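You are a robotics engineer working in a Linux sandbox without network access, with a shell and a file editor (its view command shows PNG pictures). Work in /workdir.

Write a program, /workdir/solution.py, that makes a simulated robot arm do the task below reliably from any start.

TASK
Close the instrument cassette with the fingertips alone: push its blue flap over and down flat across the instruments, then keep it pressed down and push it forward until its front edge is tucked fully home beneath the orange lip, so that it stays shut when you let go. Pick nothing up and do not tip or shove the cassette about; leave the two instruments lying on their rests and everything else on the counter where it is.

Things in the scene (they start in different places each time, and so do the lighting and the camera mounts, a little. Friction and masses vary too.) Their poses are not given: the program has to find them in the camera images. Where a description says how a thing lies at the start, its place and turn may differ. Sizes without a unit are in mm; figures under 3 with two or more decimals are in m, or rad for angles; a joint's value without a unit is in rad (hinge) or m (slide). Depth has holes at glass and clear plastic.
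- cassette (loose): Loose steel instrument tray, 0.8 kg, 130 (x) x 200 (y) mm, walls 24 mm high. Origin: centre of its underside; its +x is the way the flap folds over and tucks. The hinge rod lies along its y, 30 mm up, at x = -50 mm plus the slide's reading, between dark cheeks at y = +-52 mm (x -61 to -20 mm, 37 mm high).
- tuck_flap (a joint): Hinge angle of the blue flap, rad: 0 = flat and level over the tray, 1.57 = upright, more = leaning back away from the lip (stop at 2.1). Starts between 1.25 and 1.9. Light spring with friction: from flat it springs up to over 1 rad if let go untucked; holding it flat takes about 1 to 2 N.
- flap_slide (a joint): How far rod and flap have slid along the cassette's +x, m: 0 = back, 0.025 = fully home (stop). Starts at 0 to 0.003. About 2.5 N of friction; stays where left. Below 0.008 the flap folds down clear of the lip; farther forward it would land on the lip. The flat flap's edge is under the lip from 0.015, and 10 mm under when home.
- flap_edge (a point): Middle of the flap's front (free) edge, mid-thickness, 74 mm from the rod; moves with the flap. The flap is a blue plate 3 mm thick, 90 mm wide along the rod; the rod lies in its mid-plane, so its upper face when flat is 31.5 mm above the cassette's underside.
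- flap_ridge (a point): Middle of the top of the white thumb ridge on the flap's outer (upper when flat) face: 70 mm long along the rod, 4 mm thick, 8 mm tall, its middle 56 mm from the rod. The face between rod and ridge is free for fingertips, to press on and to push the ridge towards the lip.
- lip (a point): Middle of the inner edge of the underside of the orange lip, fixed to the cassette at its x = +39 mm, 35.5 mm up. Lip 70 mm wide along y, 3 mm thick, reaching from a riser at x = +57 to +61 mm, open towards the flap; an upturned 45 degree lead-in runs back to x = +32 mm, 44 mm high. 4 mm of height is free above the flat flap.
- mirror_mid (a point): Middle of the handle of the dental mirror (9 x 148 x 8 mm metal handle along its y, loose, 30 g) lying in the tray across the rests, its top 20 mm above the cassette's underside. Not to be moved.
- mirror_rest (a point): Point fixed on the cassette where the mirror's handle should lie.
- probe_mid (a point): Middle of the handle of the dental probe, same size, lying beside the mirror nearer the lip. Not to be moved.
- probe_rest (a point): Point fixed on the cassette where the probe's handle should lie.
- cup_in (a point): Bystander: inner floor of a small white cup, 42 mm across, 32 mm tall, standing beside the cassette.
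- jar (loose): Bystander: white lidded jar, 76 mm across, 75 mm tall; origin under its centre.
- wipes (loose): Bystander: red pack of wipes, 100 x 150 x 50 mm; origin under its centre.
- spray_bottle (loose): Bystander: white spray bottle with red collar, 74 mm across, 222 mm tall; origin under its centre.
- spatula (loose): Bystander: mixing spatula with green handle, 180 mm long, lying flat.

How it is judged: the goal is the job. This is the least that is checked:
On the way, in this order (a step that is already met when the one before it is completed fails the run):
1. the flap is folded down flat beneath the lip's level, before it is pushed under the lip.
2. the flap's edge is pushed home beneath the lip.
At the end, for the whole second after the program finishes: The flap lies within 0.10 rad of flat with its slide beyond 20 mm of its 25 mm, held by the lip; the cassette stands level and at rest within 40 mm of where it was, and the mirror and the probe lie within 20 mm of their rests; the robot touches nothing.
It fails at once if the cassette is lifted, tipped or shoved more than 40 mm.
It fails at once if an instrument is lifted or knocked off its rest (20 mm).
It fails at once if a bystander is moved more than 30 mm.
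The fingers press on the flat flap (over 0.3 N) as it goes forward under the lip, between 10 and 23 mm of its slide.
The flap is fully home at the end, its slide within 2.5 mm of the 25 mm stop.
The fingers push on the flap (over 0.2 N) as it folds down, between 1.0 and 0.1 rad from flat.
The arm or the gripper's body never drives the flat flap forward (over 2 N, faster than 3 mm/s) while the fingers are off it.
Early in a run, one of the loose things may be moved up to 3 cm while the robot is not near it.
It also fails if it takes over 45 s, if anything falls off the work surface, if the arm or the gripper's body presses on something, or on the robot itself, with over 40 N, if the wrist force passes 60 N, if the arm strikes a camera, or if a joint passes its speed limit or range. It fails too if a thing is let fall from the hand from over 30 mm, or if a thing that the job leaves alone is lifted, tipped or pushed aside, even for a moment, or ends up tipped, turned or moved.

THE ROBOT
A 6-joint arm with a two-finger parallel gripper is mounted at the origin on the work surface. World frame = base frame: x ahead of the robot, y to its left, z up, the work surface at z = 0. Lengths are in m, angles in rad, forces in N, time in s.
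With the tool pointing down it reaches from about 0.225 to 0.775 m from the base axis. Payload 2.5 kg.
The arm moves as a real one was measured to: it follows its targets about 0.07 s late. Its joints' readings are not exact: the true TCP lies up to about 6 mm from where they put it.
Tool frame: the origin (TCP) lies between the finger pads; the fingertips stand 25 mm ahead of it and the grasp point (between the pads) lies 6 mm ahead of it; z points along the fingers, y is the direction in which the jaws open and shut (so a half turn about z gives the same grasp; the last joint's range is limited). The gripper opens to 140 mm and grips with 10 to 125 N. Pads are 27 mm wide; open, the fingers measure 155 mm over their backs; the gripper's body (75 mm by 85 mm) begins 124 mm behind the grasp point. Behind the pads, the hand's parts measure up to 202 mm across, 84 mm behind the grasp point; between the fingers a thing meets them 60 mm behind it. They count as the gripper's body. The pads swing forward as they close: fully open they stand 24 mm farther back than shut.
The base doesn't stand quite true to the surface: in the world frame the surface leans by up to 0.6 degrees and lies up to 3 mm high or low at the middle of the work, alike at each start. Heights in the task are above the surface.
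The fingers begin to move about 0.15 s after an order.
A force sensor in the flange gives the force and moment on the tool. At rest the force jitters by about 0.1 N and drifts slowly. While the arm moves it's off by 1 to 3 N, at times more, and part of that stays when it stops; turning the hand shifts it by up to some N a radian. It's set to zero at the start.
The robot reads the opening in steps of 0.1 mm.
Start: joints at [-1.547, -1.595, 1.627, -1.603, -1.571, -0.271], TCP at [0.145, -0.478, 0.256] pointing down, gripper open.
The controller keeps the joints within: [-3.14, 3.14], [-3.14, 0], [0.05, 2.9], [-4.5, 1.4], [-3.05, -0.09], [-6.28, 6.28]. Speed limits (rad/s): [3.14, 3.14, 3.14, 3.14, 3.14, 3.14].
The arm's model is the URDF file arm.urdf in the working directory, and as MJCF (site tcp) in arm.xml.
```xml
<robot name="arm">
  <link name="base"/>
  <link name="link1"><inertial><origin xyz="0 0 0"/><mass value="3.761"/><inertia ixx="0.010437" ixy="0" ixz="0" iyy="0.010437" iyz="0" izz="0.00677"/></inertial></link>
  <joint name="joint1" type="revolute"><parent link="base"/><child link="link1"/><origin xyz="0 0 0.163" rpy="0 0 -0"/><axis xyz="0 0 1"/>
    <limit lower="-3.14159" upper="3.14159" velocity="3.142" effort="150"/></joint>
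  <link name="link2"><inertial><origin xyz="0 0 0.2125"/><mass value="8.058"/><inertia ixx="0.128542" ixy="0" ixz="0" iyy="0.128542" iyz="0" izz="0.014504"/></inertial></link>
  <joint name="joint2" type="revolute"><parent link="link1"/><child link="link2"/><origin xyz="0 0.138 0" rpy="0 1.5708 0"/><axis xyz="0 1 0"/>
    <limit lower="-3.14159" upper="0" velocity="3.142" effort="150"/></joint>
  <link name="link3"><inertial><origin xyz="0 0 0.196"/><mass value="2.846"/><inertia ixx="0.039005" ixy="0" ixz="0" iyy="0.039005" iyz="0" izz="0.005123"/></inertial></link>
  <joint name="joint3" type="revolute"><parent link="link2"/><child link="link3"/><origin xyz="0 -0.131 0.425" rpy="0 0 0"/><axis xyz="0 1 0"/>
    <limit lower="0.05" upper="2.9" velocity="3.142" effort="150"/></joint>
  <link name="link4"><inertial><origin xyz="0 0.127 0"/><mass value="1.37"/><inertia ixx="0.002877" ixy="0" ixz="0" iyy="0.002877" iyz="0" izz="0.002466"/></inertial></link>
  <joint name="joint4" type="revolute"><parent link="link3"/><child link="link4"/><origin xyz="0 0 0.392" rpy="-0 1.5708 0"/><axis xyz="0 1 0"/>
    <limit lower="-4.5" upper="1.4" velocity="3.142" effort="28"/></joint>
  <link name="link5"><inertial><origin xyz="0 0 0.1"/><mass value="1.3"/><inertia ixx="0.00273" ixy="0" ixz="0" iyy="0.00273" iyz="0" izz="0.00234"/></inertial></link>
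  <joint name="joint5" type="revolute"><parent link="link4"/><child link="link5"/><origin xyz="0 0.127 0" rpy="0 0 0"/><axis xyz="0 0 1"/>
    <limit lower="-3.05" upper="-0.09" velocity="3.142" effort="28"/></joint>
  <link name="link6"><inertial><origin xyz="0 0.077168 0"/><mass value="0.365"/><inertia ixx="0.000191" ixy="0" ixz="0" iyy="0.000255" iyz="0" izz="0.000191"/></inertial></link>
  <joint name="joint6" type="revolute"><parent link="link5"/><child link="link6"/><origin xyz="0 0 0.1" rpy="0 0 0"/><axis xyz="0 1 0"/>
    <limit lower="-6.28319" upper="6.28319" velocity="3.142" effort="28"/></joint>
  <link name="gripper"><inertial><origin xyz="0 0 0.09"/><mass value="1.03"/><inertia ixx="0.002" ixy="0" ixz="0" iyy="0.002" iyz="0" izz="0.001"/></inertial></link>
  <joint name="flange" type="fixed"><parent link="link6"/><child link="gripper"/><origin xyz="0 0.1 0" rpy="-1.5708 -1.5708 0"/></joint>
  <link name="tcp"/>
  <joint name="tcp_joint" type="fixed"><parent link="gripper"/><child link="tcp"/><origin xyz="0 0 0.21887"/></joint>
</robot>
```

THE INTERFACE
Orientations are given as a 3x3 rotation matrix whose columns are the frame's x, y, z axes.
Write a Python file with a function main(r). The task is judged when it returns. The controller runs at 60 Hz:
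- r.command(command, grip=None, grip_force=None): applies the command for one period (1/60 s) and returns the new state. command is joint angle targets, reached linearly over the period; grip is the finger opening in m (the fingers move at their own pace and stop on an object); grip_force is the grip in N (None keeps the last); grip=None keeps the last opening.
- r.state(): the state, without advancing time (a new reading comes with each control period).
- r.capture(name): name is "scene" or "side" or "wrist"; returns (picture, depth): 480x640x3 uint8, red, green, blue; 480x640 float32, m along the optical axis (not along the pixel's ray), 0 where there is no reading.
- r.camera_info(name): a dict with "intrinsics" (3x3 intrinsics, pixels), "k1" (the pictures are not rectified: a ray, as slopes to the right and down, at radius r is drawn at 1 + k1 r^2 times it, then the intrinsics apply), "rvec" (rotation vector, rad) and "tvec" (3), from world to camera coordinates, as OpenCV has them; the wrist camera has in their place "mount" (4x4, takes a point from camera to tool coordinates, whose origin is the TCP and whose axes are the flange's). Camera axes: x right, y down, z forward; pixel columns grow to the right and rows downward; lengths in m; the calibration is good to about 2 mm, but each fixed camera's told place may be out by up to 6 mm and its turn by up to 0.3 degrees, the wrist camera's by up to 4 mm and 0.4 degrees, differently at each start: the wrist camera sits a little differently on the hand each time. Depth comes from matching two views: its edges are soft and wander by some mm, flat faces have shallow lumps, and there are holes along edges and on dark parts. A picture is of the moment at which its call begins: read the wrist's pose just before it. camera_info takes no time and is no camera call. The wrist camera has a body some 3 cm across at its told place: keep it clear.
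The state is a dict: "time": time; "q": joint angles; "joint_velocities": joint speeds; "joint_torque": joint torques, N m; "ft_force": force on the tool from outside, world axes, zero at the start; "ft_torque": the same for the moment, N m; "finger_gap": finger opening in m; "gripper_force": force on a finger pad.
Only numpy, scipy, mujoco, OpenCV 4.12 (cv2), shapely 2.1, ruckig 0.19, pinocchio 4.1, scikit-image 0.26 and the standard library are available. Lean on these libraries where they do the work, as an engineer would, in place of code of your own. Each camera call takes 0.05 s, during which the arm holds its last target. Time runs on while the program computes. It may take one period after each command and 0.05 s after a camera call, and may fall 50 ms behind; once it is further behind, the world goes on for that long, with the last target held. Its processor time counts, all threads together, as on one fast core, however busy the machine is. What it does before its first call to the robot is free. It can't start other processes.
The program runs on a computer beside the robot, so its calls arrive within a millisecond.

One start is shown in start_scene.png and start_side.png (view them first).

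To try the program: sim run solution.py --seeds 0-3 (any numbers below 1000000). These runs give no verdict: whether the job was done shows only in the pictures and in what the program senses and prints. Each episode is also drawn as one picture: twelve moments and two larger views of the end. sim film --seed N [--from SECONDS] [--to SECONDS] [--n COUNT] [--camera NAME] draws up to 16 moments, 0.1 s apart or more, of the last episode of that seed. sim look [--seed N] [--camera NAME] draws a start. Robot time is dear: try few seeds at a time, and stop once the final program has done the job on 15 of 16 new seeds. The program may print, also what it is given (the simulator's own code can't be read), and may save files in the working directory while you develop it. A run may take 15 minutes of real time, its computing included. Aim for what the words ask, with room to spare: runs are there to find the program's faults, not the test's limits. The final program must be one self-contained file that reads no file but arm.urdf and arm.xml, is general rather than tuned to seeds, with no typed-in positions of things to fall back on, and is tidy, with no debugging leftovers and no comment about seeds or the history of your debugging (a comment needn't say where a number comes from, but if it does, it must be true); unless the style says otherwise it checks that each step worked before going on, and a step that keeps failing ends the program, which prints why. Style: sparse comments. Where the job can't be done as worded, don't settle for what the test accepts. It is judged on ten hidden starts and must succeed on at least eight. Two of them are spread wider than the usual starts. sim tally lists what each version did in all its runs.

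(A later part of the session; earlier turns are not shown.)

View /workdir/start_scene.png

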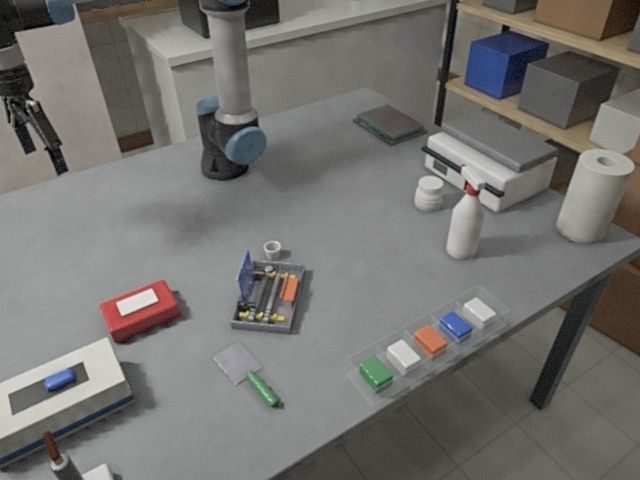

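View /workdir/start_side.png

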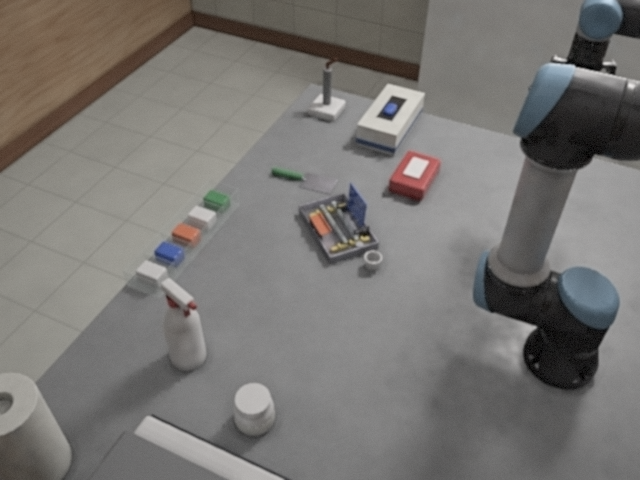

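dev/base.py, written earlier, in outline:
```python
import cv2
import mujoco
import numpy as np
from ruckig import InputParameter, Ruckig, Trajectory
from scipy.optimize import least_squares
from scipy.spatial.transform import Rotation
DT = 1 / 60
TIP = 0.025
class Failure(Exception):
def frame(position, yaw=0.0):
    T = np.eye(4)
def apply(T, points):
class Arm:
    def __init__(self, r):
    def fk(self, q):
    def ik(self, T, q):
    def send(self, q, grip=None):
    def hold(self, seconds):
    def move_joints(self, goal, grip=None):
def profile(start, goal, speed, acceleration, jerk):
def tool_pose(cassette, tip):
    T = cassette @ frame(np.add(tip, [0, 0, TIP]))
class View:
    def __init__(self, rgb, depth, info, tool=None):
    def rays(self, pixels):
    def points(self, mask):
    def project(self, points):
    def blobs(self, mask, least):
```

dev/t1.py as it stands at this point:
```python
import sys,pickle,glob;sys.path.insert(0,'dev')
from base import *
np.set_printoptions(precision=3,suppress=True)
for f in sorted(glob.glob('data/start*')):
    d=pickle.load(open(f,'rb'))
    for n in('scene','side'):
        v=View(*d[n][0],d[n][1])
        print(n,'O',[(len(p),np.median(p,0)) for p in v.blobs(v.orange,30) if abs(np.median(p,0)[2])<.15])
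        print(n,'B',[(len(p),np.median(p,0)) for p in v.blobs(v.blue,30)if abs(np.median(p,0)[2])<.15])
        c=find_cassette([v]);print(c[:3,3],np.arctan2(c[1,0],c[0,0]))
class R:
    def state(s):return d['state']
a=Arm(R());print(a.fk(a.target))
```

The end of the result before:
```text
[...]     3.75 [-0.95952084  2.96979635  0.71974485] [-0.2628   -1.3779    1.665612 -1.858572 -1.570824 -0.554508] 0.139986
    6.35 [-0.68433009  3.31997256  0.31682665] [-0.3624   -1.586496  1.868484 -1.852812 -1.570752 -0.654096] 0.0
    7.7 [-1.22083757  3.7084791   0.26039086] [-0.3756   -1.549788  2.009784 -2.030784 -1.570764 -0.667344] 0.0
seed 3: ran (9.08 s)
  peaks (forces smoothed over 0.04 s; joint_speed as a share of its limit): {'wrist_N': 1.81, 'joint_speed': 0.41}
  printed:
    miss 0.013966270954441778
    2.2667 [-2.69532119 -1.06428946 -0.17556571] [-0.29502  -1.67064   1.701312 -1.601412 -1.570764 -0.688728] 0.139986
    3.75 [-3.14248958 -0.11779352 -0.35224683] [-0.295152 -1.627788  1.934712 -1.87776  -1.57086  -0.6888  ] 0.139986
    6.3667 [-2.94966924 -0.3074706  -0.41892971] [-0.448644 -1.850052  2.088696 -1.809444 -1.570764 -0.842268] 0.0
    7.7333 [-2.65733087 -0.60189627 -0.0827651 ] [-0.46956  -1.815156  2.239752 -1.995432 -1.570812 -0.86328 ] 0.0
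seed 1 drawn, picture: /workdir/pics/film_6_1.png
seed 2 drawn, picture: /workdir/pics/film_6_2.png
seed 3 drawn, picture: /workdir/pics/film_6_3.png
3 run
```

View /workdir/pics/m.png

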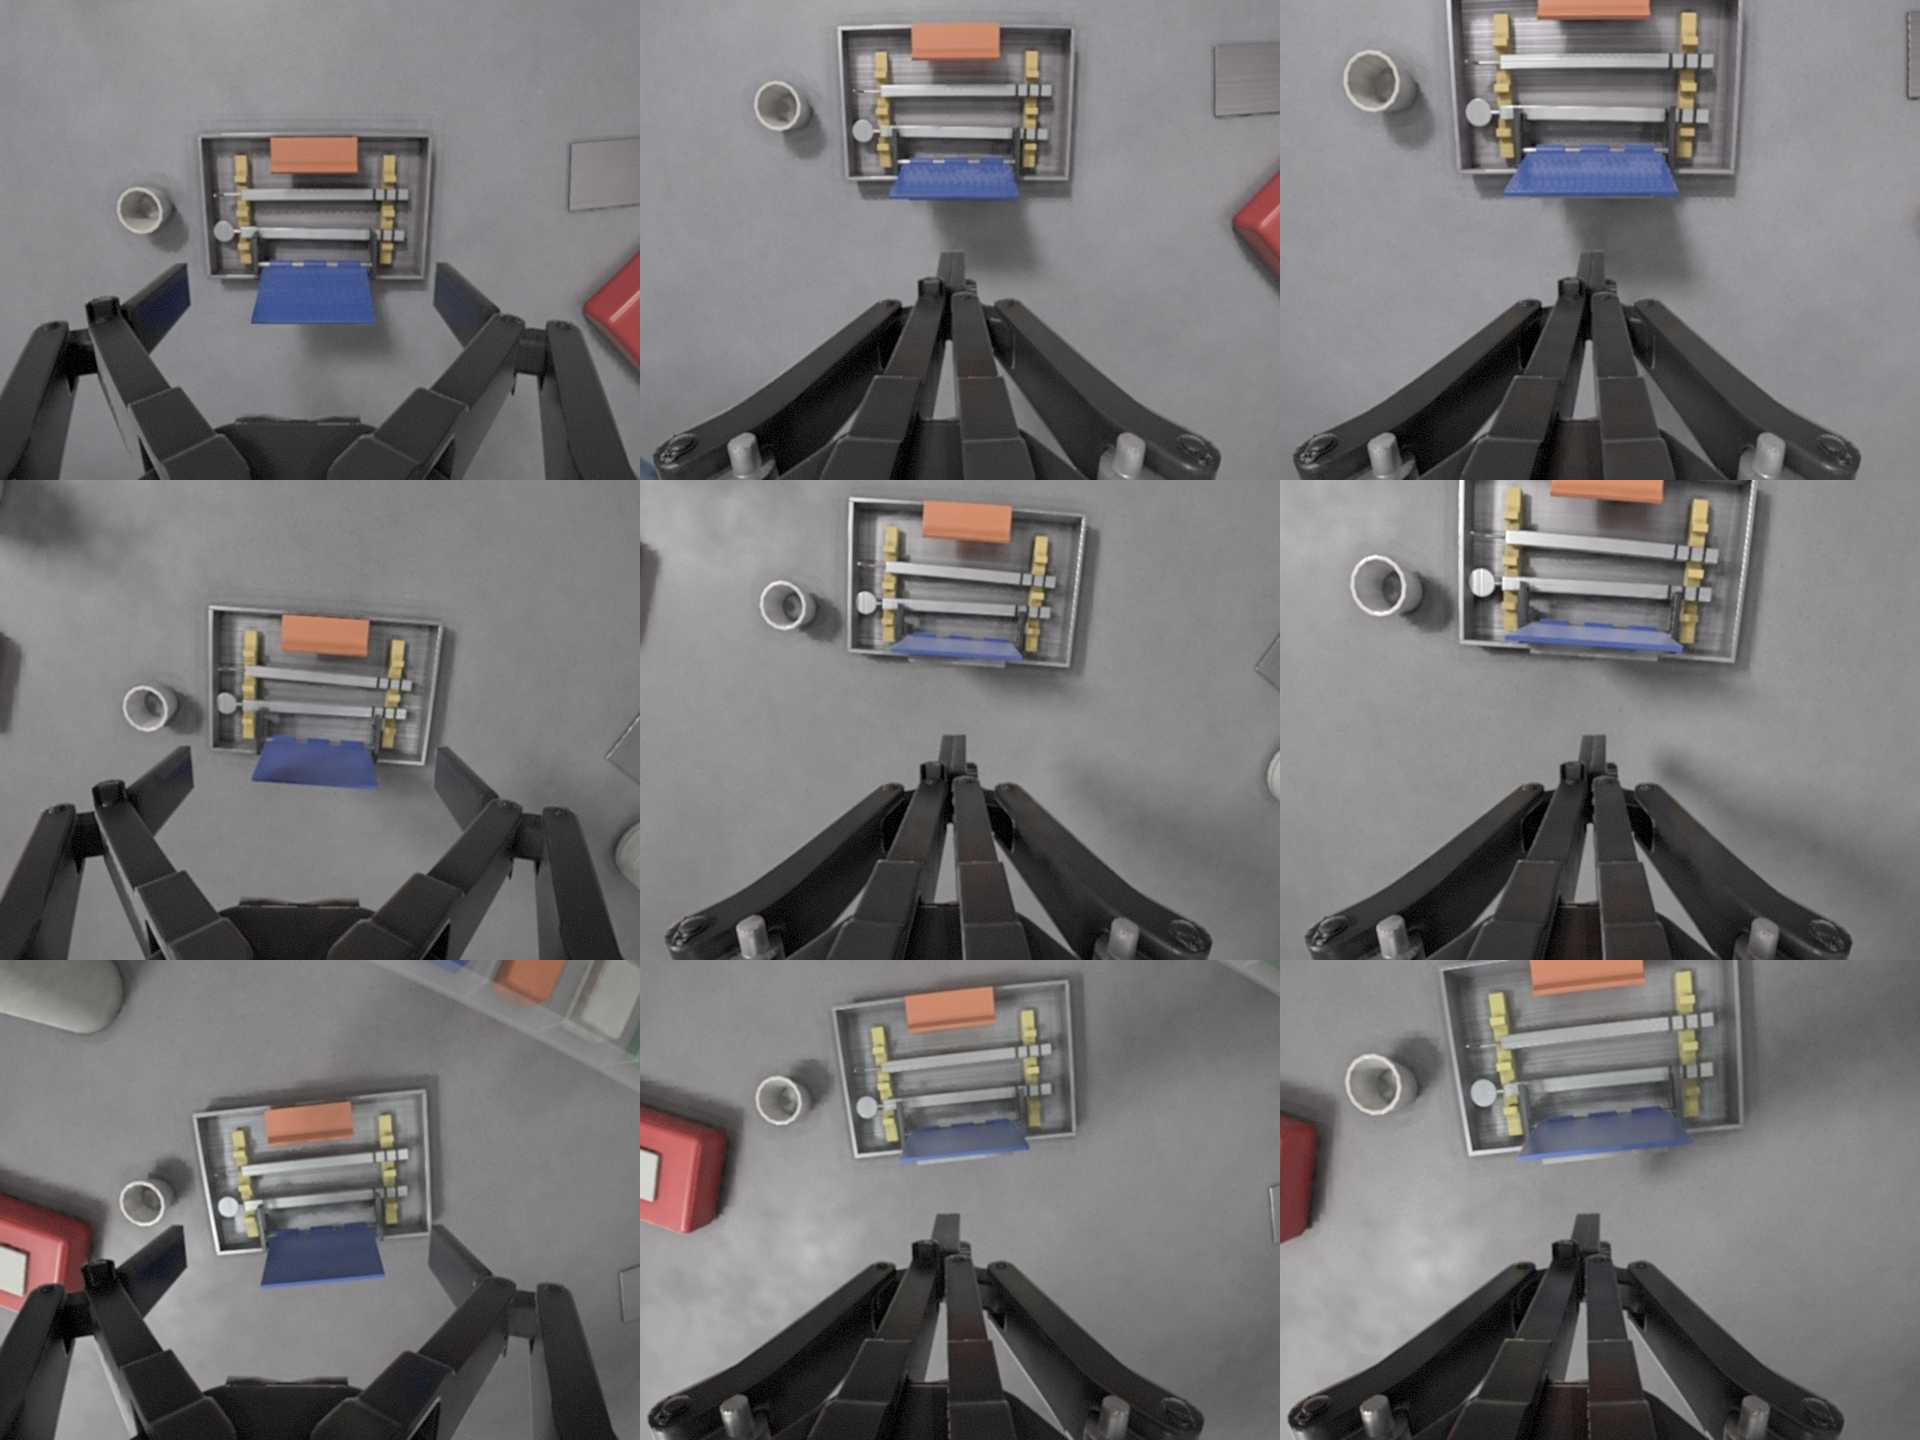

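```bash
cd /workdir; cat >> dev/base.py <<'E'


from skimage.measure import find_contours
def counter_plane(view, guess):
    sparse = np.zeros(view.depth.shape, bool)
    sparse[::6, ::6] = True
    p = view.points(sparse)
    p = p[(np.linalg.norm(p[:, :2] - guess[:2, 3], axis=1) < 0.25) & (np.abs(p[:, 2]) < 0.02)]
    local = apply(np.linalg.inv(guess), p)
    p = p[(np.abs(local[:, 0]) > 0.08) | (np.abs(local[:, 1]) > 0.115)]
    A = np.c_[p[:, :2], np.ones(len(p))]
    keep = np.abs(p[:, 2] - np.median(p[:, 2])) < 0.006
    for _ in range(3):
        plane = np.linalg.lstsq(A[keep], p[keep, 2], rcond=None)[0]
        keep = np.abs(A @ plane - p[:, 2]) < 0.003
    return plane

def on_plane(view, pixels, cassette, z):
    T = np.linalg.inv(cassette) @ view.pose
    d = view.rays(pixels) @ T[:3, :3].T
    return T[:3, 3] + d * ((z - T[2, 3]) / d[:, 2])[:, None]

def locate(view, guess):
    plane = counter_plane(view, guess)
    c = guess.copy(); c[2,3] = plane @ [*c[:2,3],1]
    rgb = view.rgb.astype(float)
    warm = rgb[...,0] - rgb[...,1]
    n, labels, stats, centres = cv2.connectedComponentsWithStats(view.orange.astype(np.uint8))
    i = min((i for i in range(1,n) if stats[i,4]>500), key=lambda i: np.linalg.norm(on_plane(view,centres[i],c,.041)[0,:2]-[.0465,0]))
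    x,y,w,h,_=stats[i]
    x0,y0=max(x-8,0),max(y-8,0)
    cs=find_contours(warm[y0:y+h+8,x0:x+w+8], np.median(warm[labels==i])/2)
    o=max(cs,key=len)[:,::-1]+[x0,y0]
    p=on_plane(view,o,c,.041)[:,:2]
    def res(v):
        l=(p-v[:2])@Rotation.from_euler('z',v[2]).as_matrix()[:2,:2]
        return np.max(np.abs(l)-v[3:],axis=1)
    f=least_squares(res,[*p.mean(0),0,.0145,.035],loss='soft_l1',f_scale=.0003,x_scale=[1,1,30,1,1])
    v=f.x
    out= c@frame([*v[:2],0],v[2])@frame([-.0465,0,0])
    print('plane',plane.round(4),'size',(v[3:]*2000).round(1),'rms',(np.std(f.fun)*1000).round(2),'lipz',np.median(view.points(labels==i)[:,2])-c[2,3],'pose',(out[:3,3]*1000).round(1),np.degrees(np.arctan2(out[1,0],out[0,0])).round(2))
    return out
E
cat > dev/t2.py <<'E'
import sys,pickle,glob,time;sys.path.insert(0,'dev')
from base import *
for f in sorted(glob.glob('data/w_*')):
    c,out=pickle.load(open(f,'rb'));print(f)
    for o in out[:3]:
        t=time.process_time();locate(View(*o),c);print(time.process_time()-t)
E
python3 dev/t2.py
```

```text
data/w_1799216049151056213.pkl
plane [ 0.01   -0.0027 -0.0011] size [29.3 70.7] rms 0.27 lipz 0.03864847290236188 pose [489.9   7.1   3.8] 22.41
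0.08284524599999976
plane [ 0.0101 -0.0032 -0.0011] size [29.1 70.5] rms 0.21 lipz 0.03883277604847879 pose [490.1   6.8   3.8] 22.57
0.052705213999999945
plane [ 0.0094 -0.004  -0.001 ] size [28.4 70.5] rms 0.28 lipz 0.038924384536429046 pose [489.7   5.3   3.6] 22.69
0.04156445799999986
data/w_1799216050949546724.pkl
plane [ 0.0146 -0.0073 -0.007 ] size [29.7 70.6] rms 0.26 lipz 0.03913120786516202 pose [597.  -14.1   1.7] 12.77
0.04559413100000009
plane [ 0.0143 -0.0075 -0.0065] size [29.6 70.5] rms 0.19 lipz 0.039211422911747784 pose [596.5 -13.6   2. ] 12.76
0.04103853800000001
plane [ 0.014  -0.0082 -0.0064] size [28.8 70.5] rms 0.31 lipz 0.039223330655600165 pose [596.7 -15.1   2. ] 12.73
0.03767625700000021
data/w_1799216051975695227.pkl
plane [ 0.0124 -0.001  -0.005 ] size [30.  69.9] rms 0.31 lipz 0.038913979309365195 pose [662.3 150.6   3.1] 27.13
0.037955386999999785
plane [ 0.0119 -0.001  -0.0043] size [29.9 70. ] rms 0.19 lipz 0.039084719595295386 pose [662.  150.6   3.5] 27.2
0.038635125999999964
plane [ 0.0118 -0.0016 -0.0043] size [29.2 70.3] rms 0.18 lipz 0.0392032283736423 pose [662.5 149.4   3.4] 27.44
0.04108529800000005
```

```bash
cd /workdir; (cat dev/base.py; cat <<'E'
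import pickle,time
def main(r):
    a=Arm(r)
    vs=[View(*r.capture(n),r.camera_info(n)) for n in ("scene",)]
    c=find_cassette(vs)
    out=[];log=[]
    def snap():
        a.hold(.3)
        T=a.fk(a.state['q']); out.append((*r.capture('wrist'),r.camera_info('wrist'),T)); return View(*out[-1])
    q=a.target.copy(); q[0]=np.arctan2(c[1,3],c[0,3])-.25
    q=a.ik(tool_pose(c,[-.08,0,.23]),q)
    a.move_joints(q,0.0)
    a.move_joints(a.ik(tool_pose(c,[-.08,0,.135]),q)); c=locate(snap(),c)
    a.move_joints(a.ik(tool_pose(c,[-.115,0,.135]),q))
    cur=np.array([-.1015,0,.135]); bias=np.zeros(3)
    def go(p,ph):
        nonlocal cur
        cur=np.array(p,float)
        a.send(a.ik(tool_pose(c,cur-[.0135,0,0]),a.target))
        act=apply(np.linalg.inv(c),a.fk(a.state['q'])[:3,3])+[.0135,0,-TIP]
        f=c[:3,:3].T@a.state['ft_force']-bias
        log.append([a.state['time'],ph,*cur,*act,*f]); return f
    def line(p,v,ph):
        for x in profile(cur,p,v,.4,4): go(x,ph)
    line([-.1015,0,.068],.1,0)
    for _ in range(20): go(cur,0)
    bias=np.mean([go(cur,0) for _ in range(12)],0)
    def arc(t):
        rr=.042+.004*t
        return np.array([-.05+rr*np.cos(t)-.0015*np.sin(t),0,.03+rr*np.sin(t)+.0015*np.cos(t)])
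    line(arc(1.0),.04,1)
    for t in profile([1.0],[.17],.5,2,20): go(arc(t[0]),2)
    for _ in range(20): f=go(cur,2)
    while cur[2]>.024 and f[2]<7: f=go(cur-[0,0,.004*DT],3)
    for _ in range(20): f=go(cur,3)
    for _ in range(60): f=go(cur+[0,0,(f[2]-4.0)*.0004*DT],4)
    locate(snap(),c)
    while cur[0]<.033 and f[0]>-8: f=go(cur+[.01*DT,0,0],5)
    for _ in range(20): f=go(cur,5)
    locate(snap(),c)
    line(cur+[-.002,0,.004],.02,6)
    line(cur+[0,0,.04],.05,6)
    line([-.07,0,.09],.1,6)
    locate(snap(),c)
    pickle.dump((c,out,np.array(log)),open(f'/workdir/data/p_{time.time_ns()}.pkl','wb'))
E
) > dev/g3.py; sim run dev/g3.py --seeds 1-3
cat > dev/plot.py <<'E'
import cv2,numpy as np,pickle,glob,sys
fs=sorted(glob.glob(sys.argv[1]))[-int(sys.argv[2]):]
rows=[];pl=[]
for f in fs:
    c,out,L=pickle.load(open(f,'rb'))
    rows.append(np.hstack([o[0][...,::-1] for o in out[-3:]]))
    im=np.full((400,1800,3),255,np.uint8);t=(L[:,0]-L[0,0])/(L[-1,0]-L[0,0])*1790
    for k in range(-10,11): cv2.line(im,(0,200-k*19),(1800,200-k*19),(150,)*3 if k%5==0 else (230,)*3)
    for i in np.nonzero(np.diff(L[:,1]))[0]: cv2.line(im,(int(t[i]),0),(int(t[i]),400),(0,0,0))
    for j,col in((8,(0,0,255)),(9,(0,160,0)),(10,(255,0,0))): cv2.polylines(im,[np.c_[t,200-L[:,j]*19].astype(np.int32)],False,col)
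    cv2.polylines(im,[np.c_[t,200-L[:,5]*1900*2].astype(np.int32)],False,(0,140,255))
    cv2.polylines(im,[np.c_[t,200-(L[:,7]-.0315)*19000].astype(np.int32)],False,(200,0,200))
    pl.append(im)
cv2.imwrite('pics/m.png',np.vstack(rows));cv2.imwrite('pics/p.png',np.vstack(pl))
E
python3 dev/plot.py 'data/p_*' 3
```

View /workdir/pics/m.png

View /workdir/pics/p.png

```text
seed 1: ran (23.03 s)
  peaks (forces smoothed over 0.04 s; joint_speed as a share of its limit): {'wrist_N': 9.0, 'joint_speed': 0.41}
  printed:
    miss 0.006959482283488417
    plane [ 0.0116 -0.0016 -0.0041] size [29.5 70.2] rms 0.19 lipz 0.0391269984972479 pose [662.3 149.7   3.4] 27.47
    plane [ 0.0115 -0.0016 -0.0036] size [30.2 69.7] rms 0.25 lipz 0.03913971707807774 pose [661.5 149.8   3.7] 27.41
    plane [ 0.0118 -0.0012 -0.0039] size [29.8 69.6] rms 0.27 lipz 0.039469398103203504 pose [677.6 157.9   3.7] 27.57
    plane [ 0.0118 -0.0021 -0.004 ] size [28.6 70.2] rms 0.14 lipz 0.039397717318923775 pose [678.6 156.8   3.5] 27.49
seed 2: ran (22.43 s)
  peaks (forces smoothed over 0.04 s; joint_speed as a share of its limit): {'wrist_N': 11.0, 'joint_speed': 0.41}
  printed:
    miss 0.003006156277636309
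    plane [ 0.0142 -0.008  -0.0065] size [29.2 70.5] rms 0.32 lipz 0.0392584934197114 pose [596.6 -14.5   2. ] 12.61
    plane [ 0.0139 -0.0075 -0.0062] size [29.3 70. ] rms 0.18 lipz 0.039216263200272376 pose [595.9 -12.9   2.2] 12.74
    plane [ 0.0142 -0.0071 -0.0064] size [29.5 70.1] rms 0.15 lipz 0.03950213569610767 pose [612.9  -9.6   2.2] 12.89
    plane [ 0.0138 -0.008  -0.0062] size [28.  70.3] rms 0.16 lipz 0.039471331582222734 pose [613.5 -11.8   2.1] 13.17
seed 3: ran (23.13 s)
  peaks (forces smoothed over 0.04 s; joint_speed as a share of its limit): {'wrist_N': 10.73, 'joint_speed': 0.41}
  printed:
    miss 0.013966270954441778
    plane [ 0.0097 -0.0036 -0.0011] size [28.9 70.5] rms 0.33 lipz 0.03889919667140431 pose [489.6   5.7   3.7] 22.75
    plane [ 0.0099 -0.0027 -0.0011] size [28.8 69.9] rms 0.18 lipz 0.03898664107838545 pose [490.    6.8   3.7] 22.74
    plane [ 0.0101 -0.0023 -0.0011] size [29.2 70. ] rms 0.16 lipz 0.03919068436672271 pose [505.4  13.1   3.8] 22.62
    plane [ 0.0097 -0.0038 -0.0011] size [27.3 70. ] rms 0.17 lipz 0.039107362628716676 pose [505.5  11.3   3.7] 22.83
seed 1 drawn, picture: /workdir/pics/film_9_1.png
seed 2 drawn, picture: /workdir/pics/film_9_2.png
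seed 3 drawn, picture: /workdir/pics/film_9_3.png
3 run
```

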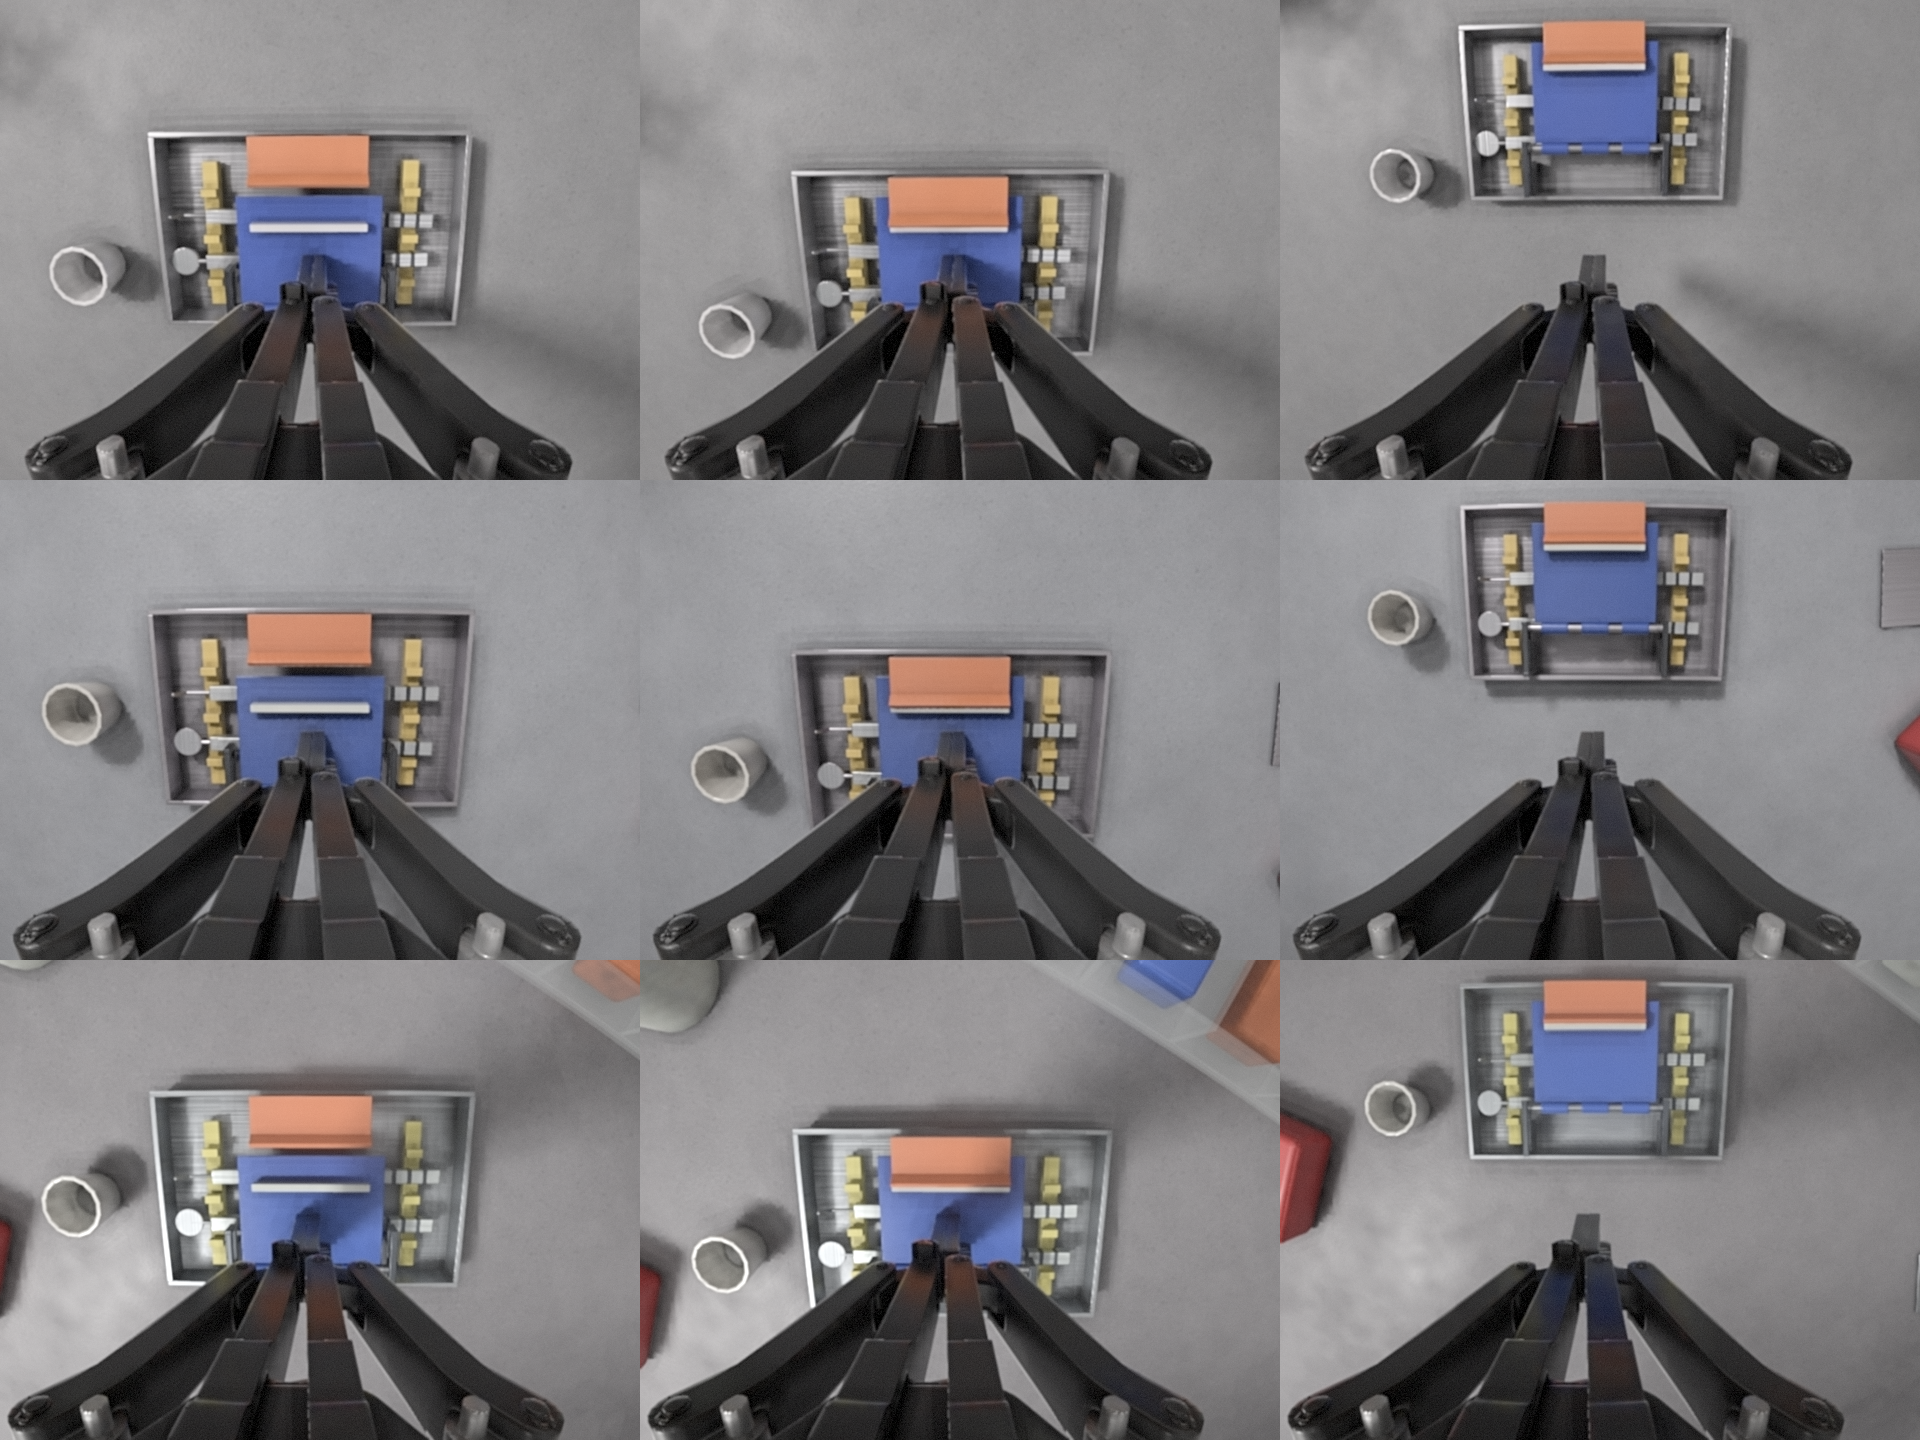

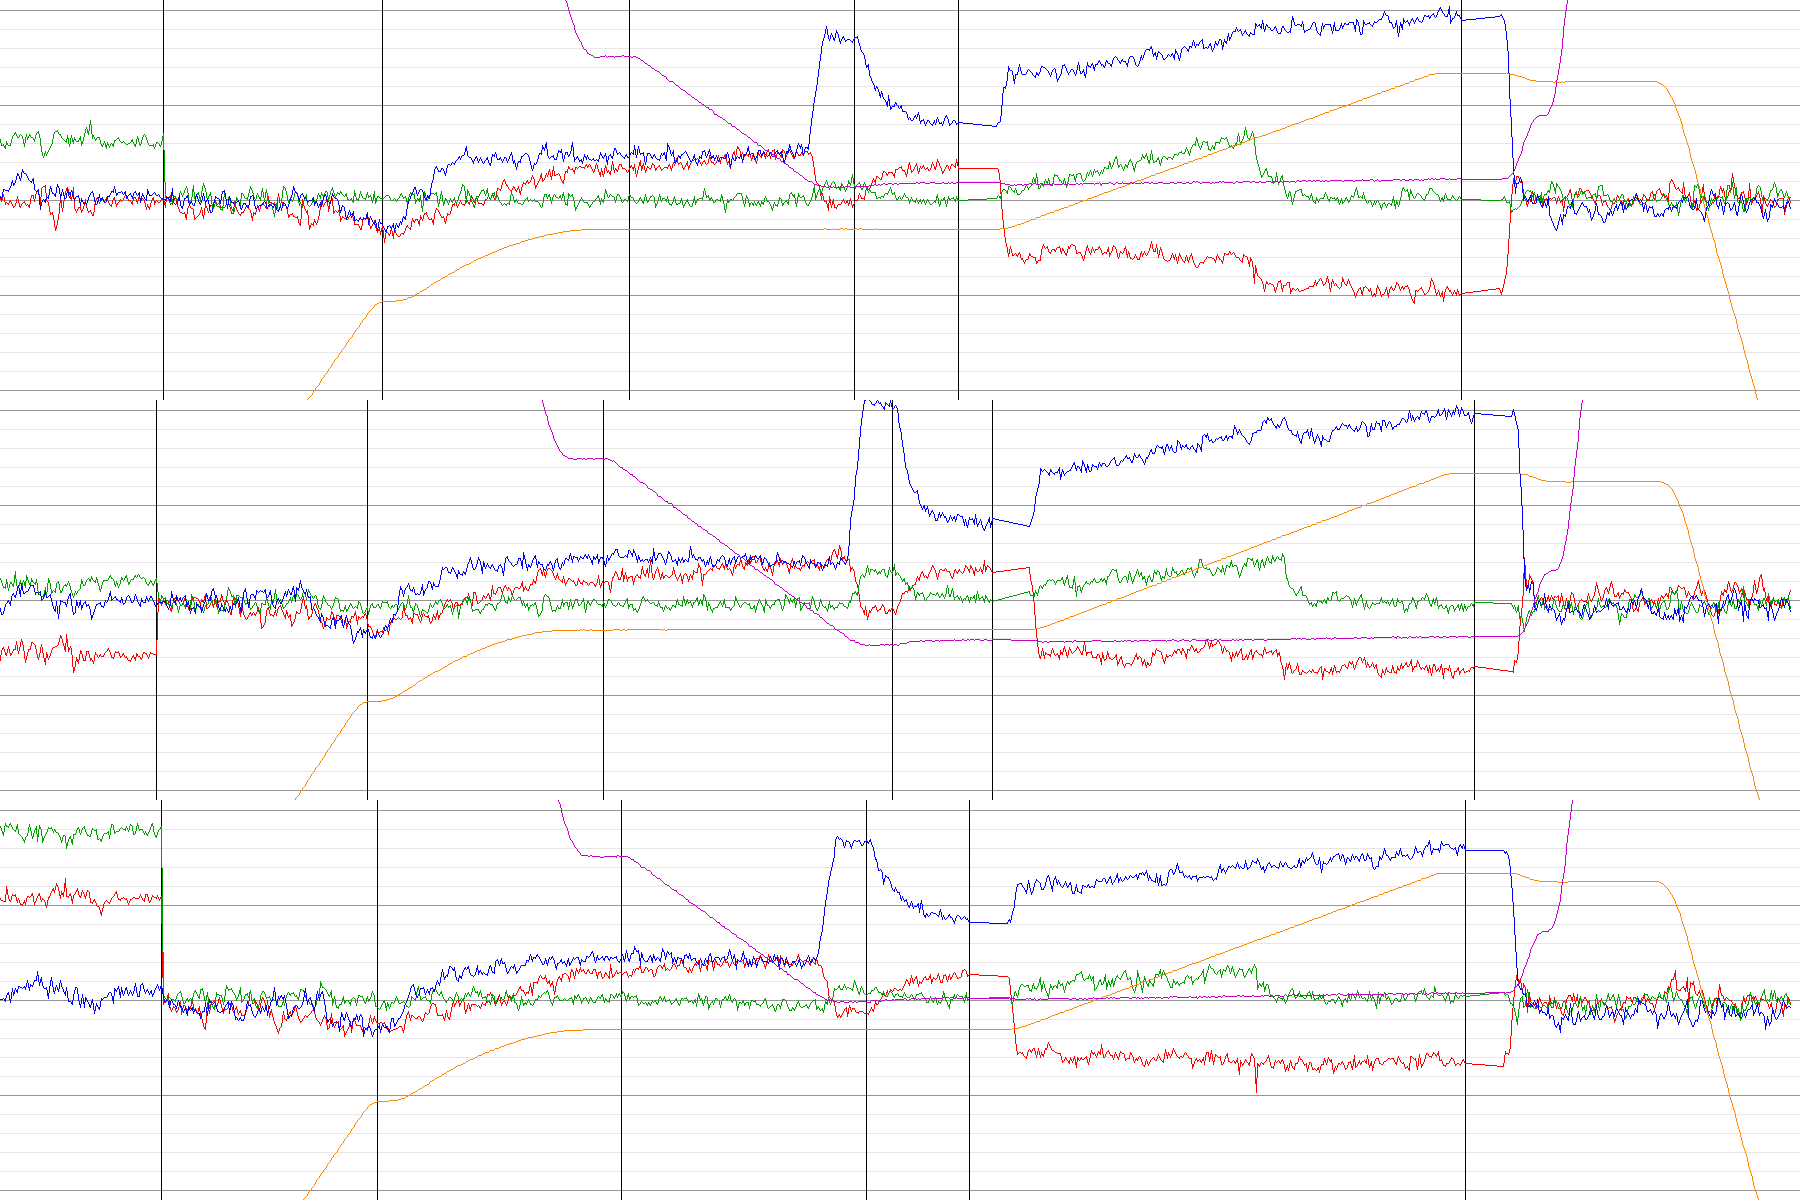

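```bash
cd /workdir; cat > solution.py <<'E'
"""Fold the cassette's flap down and slide it home under the lip with the shut fingertips.

The wrist camera measures the cassette and the slide. The tray slips almost as easily as
the slide does, so the end stop is found by sight rather than by force.
"""
import cv2
import mujoco
import numpy as np
from ruckig import InputParameter, Ruckig, Trajectory
from scipy.ndimage import map_coordinates
from scipy.optimize import least_squares
from scipy.spatial.transform import Rotation
from skimage.measure import find_contours

cv2.setNumThreads(1)
DT = 1 / 60

# Cassette frame, m.
ROD_X, ROD_Z = -0.050, 0.030
FLAP_LENGTH, FLAP_HALF = 0.074, 0.0015
SLIDE_CLEAR, SLIDE_HOME = 0.008, 0.025
LIP_CENTRE = np.array([0.0465, 0.0, 0.041])
LIP_HALF = np.array([0.0145, 0.035])

# The "tip" is the front edge of the fingertips; these are its places in the cassette frame.
TIP_TO_TCP = np.array([-0.0135, 0.0, 0.025])
TRANSIT = np.array([-0.065, 0.0, 0.25])
LOOKOUT = np.array([-0.065, 0.0, 0.135])
BEHIND_X = -0.102
PRESS_RADIUS = 0.042

# Forces, N.
FLAT_FORCE, PRESS_FORCE, PRESS_MAX = 7.0, 14.0, 26.0
BUMP_FORCE, JAM_FORCE = 12.0, 10.0
COMPLIANCE = 0.0003  # m/s per N


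class Failure(Exception):
    pass


def frame(position, yaw=0.0):
    T = np.eye(4)
    T[:3, :3] = Rotation.from_euler("z", yaw).as_matrix()
    T[:3, 3] = position
    return T


def apply(T, points):
    return np.asarray(points) @ T[:3, :3].T + T[:3, 3]


def distance(a, b):
    return np.linalg.norm(a[:2, 3] - b[:2, 3])


def profile(start, goal, speed, acceleration):
    """Jerk-limited samples from rest to rest, one per control period."""
    n = len(start)
    request, path = InputParameter(n), Trajectory(n)
    request.current_position, request.target_position = list(start), list(goal)
    request.max_velocity = [speed] * n
    request.max_acceleration = [acceleration] * n
    request.max_jerk = [8 * acceleration] * n
    Ruckig(n).calculate(request, path)
    times = np.minimum(np.arange(DT, path.duration + 2 * DT, DT), path.duration)
    return [np.array(path.at_time(t)[0]) for t in times]


class View:
    def __init__(self, rgb, depth, info, tool=None):
        self.rgb, self.depth = rgb.astype(np.float32), depth
        self.K, self.k1 = np.array(info["intrinsics"]), info["k1"]
        if "mount" in info:
            self.pose = tool @ info["mount"]
        else:
            T = frame(info["tvec"])
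            T[:3, :3] = Rotation.from_rotvec(info["rvec"]).as_matrix()
            self.pose = np.linalg.inv(T)
        h, s, v = cv2.split(cv2.cvtColor(rgb, cv2.COLOR_RGB2HSV))
        self.blue = (h > 102) & (h < 128) & (s > 70) & (v > 30)
        self.orange = (h > 3) & (h < 18) & (s > 70) & (v > 60)

    def rays(self, pixels):
        pixels = np.asarray(pixels, float).reshape(-1, 1, 2)
        slopes = cv2.undistortPoints(pixels, self.K, np.array([self.k1, 0, 0, 0]))[:, 0]
        return np.c_[slopes, np.ones(len(slopes))]

    def points(self, rows, cols):
        z = self.depth[rows, cols]
        if not z.any():
            return np.empty((0, 3))
        return apply(self.pose, self.rays(np.c_[cols, rows][z > 0]) * z[z > 0, None])

    def on_level(self, pixels, z):
        rays = self.rays(pixels) @ self.pose[:3, :3].T
        return self.pose[:3, 3] + rays * ((z - self.pose[2, 3]) / rays[:, 2:])

    def project(self, points):
        p = apply(np.linalg.inv(self.pose), points)
        slopes = p[..., :2] / p[..., 2:]
        slopes *= 1 + self.k1 * (slopes ** 2).sum(-1, keepdims=True)
        return slopes @ self.K[:2, :2].T + self.K[:2, 2]


def blobs(mask, least):
    """Rows and columns of each connected patch of at least this many pixels."""
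    count, labels, stats, _ = cv2.connectedComponentsWithStats(mask.astype(np.uint8))
    for i in range(1, count):
        x, y, w, h, area = stats[i]
        if area >= least:
            rows, cols = np.nonzero(labels[y:y + h, x:x + w] == i)
            yield rows + y, cols + x


def find_cassette(views):
    """Rough pose from the orange and blue patches that stand like a lip and an open flap."""
    lips, flaps = [], []
    for view in views:
        for mask, found in ((view.orange, lips), (view.blue, flaps)):
            clouds = (view.points(*blob) for blob in blobs(mask, 30))
            found += [(np.median(p, axis=0), len(p)) for p in clouds if len(p) >= 15]
    pairs = []
    for lip, lip_size in lips:
        for flap, flap_size in flaps:
            span = lip[:2] - flap[:2]
            miss = np.linalg.norm([(np.linalg.norm(span) - 0.098) / 2, lip[2] - 0.036, flap[2] - 0.068])
            if miss < 0.023 and 0.25 < np.linalg.norm(lip[:2]) < 0.85:
                pairs.append((miss + 0.5 / lip_size + 0.5 / flap_size, lip, span))
    if not pairs:
        raise Failure("no orange lip with an open blue flap beside it is in sight")
    _, lip, span = min(pairs, key=lambda pair: pair[0])
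    return frame([*lip[:2], 0], np.arctan2(span[1], span[0])) @ frame([-LIP_CENTRE[0], 0, 0])


def counter_height(view, cassette):
    """Height of the counter under the cassette, from a plane fitted around it."""
    rows, cols = np.mgrid[0:480:6, 0:640:6].reshape(2, -1)
    p = apply(np.linalg.inv(cassette), view.points(rows, cols))
    outside = (np.abs(p[:, 0]) > 0.08) | (np.abs(p[:, 1]) > 0.115)
    p = p[outside & (np.hypot(p[:, 0], p[:, 1]) < 0.25) & (np.abs(p[:, 2]) < 0.02)]
    if len(p) < 200:
        raise Failure("the counter is not seen around the cassette")
    A = np.c_[p[:, :2], np.ones(len(p))]
    keep = np.abs(p[:, 2] - np.median(p[:, 2])) < 0.006
    for _ in range(3):
        plane = np.linalg.lstsq(A[keep], p[keep, 2], rcond=None)[0]
        keep = np.abs(A @ plane - p[:, 2]) < 0.003
    return cassette[2, 3] + plane[2]


def locate_cassette(view, guess):
    """Refine the pose by fitting a rectangle to the lip's outline in a wrist view."""
    cassette = guess.copy()
    cassette[2, 3] = counter_height(view, guess)
    warmth = view.rgb[..., 0] - view.rgb[..., 1]

    def off_outline(v, points):
        local = (points - v[:2]) @ frame([0, 0, 0], v[2])[:2, :2]
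        return np.max(np.abs(local) - v[3:], axis=1)

    for rows, cols in blobs(view.orange, 800):
        top, left = max(rows.min() - 8, 0), max(cols.min() - 8, 0)
        patch = warmth[top:rows.max() + 9, left:cols.max() + 9]
        contours = find_contours(patch, np.median(warmth[rows, cols]) / 2)
        if not contours:
            continue
        pixels = max(contours, key=len)[:, ::-1] + [left, top]
        outline = view.on_level(pixels, cassette[2, 3] + LIP_CENTRE[2])
        outline = apply(np.linalg.inv(cassette), outline)[:, :2]
        if np.linalg.norm(outline.mean(0) - LIP_CENTRE[:2]) > 0.07:
            continue
        fit = least_squares(off_outline, [*outline.mean(0), 0, *LIP_HALF], args=(outline,),
                            loss="soft_l1", f_scale=0.0003, x_scale=[1, 1, 30, 1, 1]).x
        if np.all(np.abs(fit[3:] - LIP_HALF) < 0.003):
            return cassette @ frame([*fit[:2], 0], fit[2]) @ frame([-LIP_CENTRE[0], 0, 0])
    raise Failure("the wrist camera does not see the lip")


def flap_is_down(view, cassette):
    p = apply(np.linalg.inv(cassette), view.points(*np.nonzero(view.blue)))
    p = p[(np.abs(p[:, 0]) < 0.09) & (np.abs(p[:, 1]) < 0.045) & (p[:, 2] < 0.11)]
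    return len(p) > 300 and np.percentile(p[:, 2], 75) < ROD_Z + 0.008


def measure_slide(view, cassette, edge_z=ROD_Z):
    """Slide of the flat flap, from its front corners, which show on both sides of the lip."""
    blueness = view.rgb[..., 2] - view.rgb[..., 0]
    xs = np.arange(0.010, 0.058, 0.0002)
    edges = []
    for side in (-1, 1):
        x, y = np.meshgrid(xs, side * np.linspace(0.040, 0.0425, 4))
        pixels = view.project(apply(cassette, np.dstack([x, y, np.full_like(x, edge_z)])))
        strip = map_coordinates(blueness, [pixels[..., 1], pixels[..., 0]], order=1).mean(0)
        flap, tray = np.median(strip[xs < 0.020]), np.median(strip[xs > 0.053])
        if flap - tray > 15:
            edges.append(xs[np.argmax(np.cumsum(strip - (flap + tray) / 2))])
    if not edges or np.ptp(edges) > 0.003:
        raise Failure("the flap's front edge cannot be made out")
    return np.mean(edges) - FLAP_LENGTH - ROD_X


class Arm:
    """Moves the tip in the cassette's frame, fingers down and the camera on the lip's side."""

    def __init__(self, r):
        self.model = mujoco.MjModel.from_xml_path("arm.xml")
        self.data = mujoco.MjData(self.model)
        self.r = r
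        self.state = r.state()
        self.target = np.array(self.state["q"])
        self.bias = np.zeros(3)
        self.cassette = None

    def fk(self, q):
        self.data.qpos[:] = q
        mujoco.mj_kinematics(self.model, self.data)
        site = self.data.site("tcp")
        T = np.eye(4)
        T[:3, :3], T[:3, 3] = site.xmat.reshape(3, 3), site.xpos
        return T

    def ik(self, tip, start):
        position = apply(self.cassette, tip + TIP_TO_TCP)
        rotation = self.cassette[:3, :3] @ np.diag([1.0, -1.0, -1.0])
        low, high = self.model.jnt_range.T
        q, J = np.array(start), np.zeros((6, 6))
        for _ in range(100):
            now = self.fk(q)
            turn = Rotation.from_matrix(rotation @ now[:3, :3].T).as_rotvec()
            error = np.r_[position - now[:3, 3], turn]
            if np.linalg.norm(error) < 1e-6 and np.all((q > low + 0.03) & (q < high - 0.03)):
                return q
            mujoco.mj_comPos(self.model, self.data)
            mujoco.mj_jacSite(self.model, self.data, J[:3], J[3:], self.model.site("tcp").id)
            step = np.linalg.solve(J.T @ J + 1e-6 * np.eye(6), J.T @ error)
            q += step * 0.3 / max(0.3, np.abs(step).max())
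        raise Failure(f"the arm cannot reach {position.round(3)}")

    @property
    def tip(self):
        return apply(np.linalg.inv(self.cassette), self.fk(self.target)[:3, 3]) - TIP_TO_TCP

    @property
    def force(self):
        return self.cassette[:3, :3].T @ (self.state["ft_force"] - self.bias)

    def send(self, q):
        self.target = q
        self.state = self.r.command(q, grip=0.0)

    def hold(self, seconds):
        for _ in range(round(seconds / DT)):
            self.send(self.target)

    def tare(self):
        self.hold(0.15)
        readings = []
        for _ in range(10):
            self.hold(DT)
            readings.append(self.state["ft_force"])
        self.bias = np.mean(readings, axis=0)

    def swing_to(self, tip):
        start = self.target.copy()
        start[0] = np.arctan2(self.cassette[1, 3], self.cassette[0, 3])
        for q in profile(self.target, self.ik(tip, start), 1.3, 2.5):
            self.send(q)

    def step_to(self, tip):
        self.send(self.ik(tip, self.target))

    def follow(self, tips, limit=BUMP_FORCE):
        for tip in tips:
            self.step_to(tip)
            if np.linalg.norm(self.force) > limit:
                raise Failure(f"the hand bumped into something ({self.force.round(1)} N)")

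    def move_to(self, tip, speed=0.15, limit=BUMP_FORCE):
        self.follow(profile(self.tip, tip, speed, 0.6), limit)

    def press_step(self, press, advance=0.0):
        """One period pressing down, yielding sideways and advancing along the slide."""
        give = np.clip(COMPLIANCE * (self.force - [0, 0, press]), -0.004, 0.004) * DT
        self.step_to(self.tip + [advance, give[1], give[2]])
        if abs(self.tip[2] - ROD_Z - FLAP_HALF) > 0.009:
            raise Failure("the fingertips are no longer on the flat flap")

    def look(self):
        self.hold(0.25)
        tool = self.fk(self.state["q"])
        view = View(*self.r.capture("wrist"), self.r.camera_info("wrist"), tool)
        self.cassette = locate_cassette(view, self.cassette)
        return view


def survey(arm):
    """Line up over the cassette until two looks agree on where it is."""
    arm.tare()
    for i in range(5):
        arm.move_to(LOOKOUT)
        before = arm.cassette
        view = arm.look()
        if i and distance(before, arm.cassette) < 0.002:
            return view
    raise Failure("the cassette does not stay in one place")


def on_flap(angle):
    # The radius shrinks as the flap falls, so that pad friction keeps the slide back.
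    radius = PRESS_RADIUS + 0.003 * angle
    c, s = np.cos(angle), np.sin(angle)
    return np.array([ROD_X + radius * c - FLAP_HALF * s, 0.0, ROD_Z + radius * s + FLAP_HALF * c])


def touch_down(arm, tips):
    for tip in tips:
        arm.step_to(tip)
        if arm.force[2] > FLAT_FORCE:
            break
    else:
        raise Failure("the fingertips did not feel the flap lie flat")
    for _ in range(30):
        arm.press_step(PRESS_FORCE)


def fold(arm):
    entry = on_flap(1.0)
    arm.move_to(np.array([BEHIND_X, 0.0, LOOKOUT[2]]))
    arm.move_to(np.array([BEHIND_X, 0.0, entry[2]]), speed=0.08)
    arm.tare()
    arm.move_to(entry, speed=0.05)
    arm.follow(on_flap(angle) for angle, in profile([1.0], [0.18], 0.6, 2.5))
    touch_down(arm, (on_flap(angle) for angle in np.arange(0.18, -0.18, -0.12 * DT)))
    view = arm.look()
    if not flap_is_down(view, arm.cassette):
        raise Failure("the flap is not flat under the fingertips")
    return measure_slide(view, arm.cassette)


def press_again(arm, slide):
    """Come down on a flap that the lip already holds."""
    spot = on_flap(0.0) + [slide, 0, 0]
    arm.move_to(np.array([spot[0], 0.0, LOOKOUT[2]]))
    arm.move_to(spot + [0, 0, 0.010], speed=0.08)
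    arm.tare()
    touch_down(arm, (spot + [0, 0, z] for z in np.arange(0.010, -0.008, -0.005 * DT)))


def tuck(arm, slide):
    """Push the pressed flap home in short strokes, looking after each."""
    origin, press = arm.cassette, PRESS_FORCE
    for _ in range(6):
        stroke = min(SLIDE_HOME - slide + 0.0006, 0.011)
        for advance in np.diff(np.r_[0, np.ravel(profile([0.0], [stroke], 0.012, 0.1))]):
            arm.press_step(press, advance)
            if -arm.force[0] > JAM_FORCE:
                break
        before = arm.cassette
        slide = measure_slide(arm.look(), arm.cassette)
        if slide > SLIDE_HOME - 0.0008:
            return
        if distance(origin, arm.cassette) > 0.012:
            break
        if distance(before, arm.cassette) > 0.0015:
            # The tray slipped: pin it to the counter more firmly.
            press = min(press + 6, PRESS_MAX)
            for _ in range(30):
                arm.press_step(press)
    raise Failure(f"the flap will not slide beyond {slide * 1000:.1f} mm")


def lift_off(arm):
    arm.move_to(arm.tip + [0, 0, 0.006], speed=0.015, limit=np.inf)
    arm.move_to(np.r_[arm.tip[:2], max(arm.tip[2], LOOKOUT[2])], limit=np.inf)


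def tucked_slide(view, cassette):
    """The slide if the lip holds the flap, its edge risen against the lip, or else None."""
    return measure_slide(view, cassette, ROD_Z + 0.0055) if flap_is_down(view, cassette) else None


def close_cassette(r):
    arm = Arm(r)
    for tries_left in (2, 1, 0):
        try:
            arm.cassette = find_cassette([View(*r.capture(n), r.camera_info(n)) for n in ("scene", "side")])
            break
        except Failure:
            if not tries_left:
                raise
            arm.hold(0.3)
    arm.swing_to(TRANSIT)

    trouble = "the flap does not stay home"
    for tries_left in (3, 2, 1, 0):
        try:
            slide = tucked_slide(survey(arm), arm.cassette)
            if slide is not None and slide > SLIDE_HOME - 0.0015:
                return slide
            if not tries_left or arm.state["time"] > 31:
                break
            if slide is None:
                slide = fold(arm)
            else:
                press_again(arm, slide)
            tuck(arm, slide)
        except Failure as failure:
            trouble = str(failure)
            print(f"Backing off: {trouble}.")
        lift_off(arm)
    raise Failure(trouble)


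def main(r):
    try:
        slide = close_cassette(r)
        print(f"Cassette closed: the lip holds the flap, slide at {slide * 1000:.1f} mm.")
    except Failure as failure:
        print(f"Stopped: {failure}.")
E
sed -i 's/^SLIDE_CLEAR, SLIDE_HOME = 0.008, 0.025/SLIDE_HOME = 0.025/' solution.py
cat > dev/t3.py <<'E'
import sys,pickle,glob,time;sys.path.insert(0,'.')
from solution import *
for f in sorted(glob.glob('data/start*')):
    d=pickle.load(open(f,'rb'));t=time.process_time()
    c=find_cassette([View(*d[n][0],d[n][1]) for n in('scene','side')]);print(c[:3,3],np.arctan2(c[1,0],c[0,0]),time.process_time()-t)
for f in sorted(glob.glob('data/p_*')):
    c,out,L=pickle.load(open(f,'rb'));print(f)
    for i,o in enumerate(out):
        t=time.process_time();v=View(*o);c=locate_cassette(v,c);d=flap_is_down(v,c)
        print(i,d,d and measure_slide(v,c,.0355 if i==3 else .03)*1000,round(time.process_time()-t,3))
E
python3 dev/t3.py
```

```text
[0.48863172 0.00504357 0.        ] 0.4368922028975616 0.1324912600000001
[ 0.5921061  -0.00888684  0.        ] 0.27591663677312833 0.09648590300000004
[0.66756977 0.14697623 0.        ] 0.483078571456209 0.09492848899999995
data/p_1799216219497037386.pkl
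0 False False 0.083
1 True 1.0000000000000426 0.07
2 True 24.00000000000011 0.038
3 True 24.500000000000107 0.031
data/p_1799216221376482378.pkl
0 False False 0.03
1 True 0.1000000000000445 0.033
2 True 24.40000000000011 0.03
3 True 24.300000000000114 0.036
data/p_1799216221715566156.pkl
0 False False 0.032
1 True 1.8000000000000516 0.036
2 True 23.90000000000011 0.037
3 True 24.20000000000011 0.033
```

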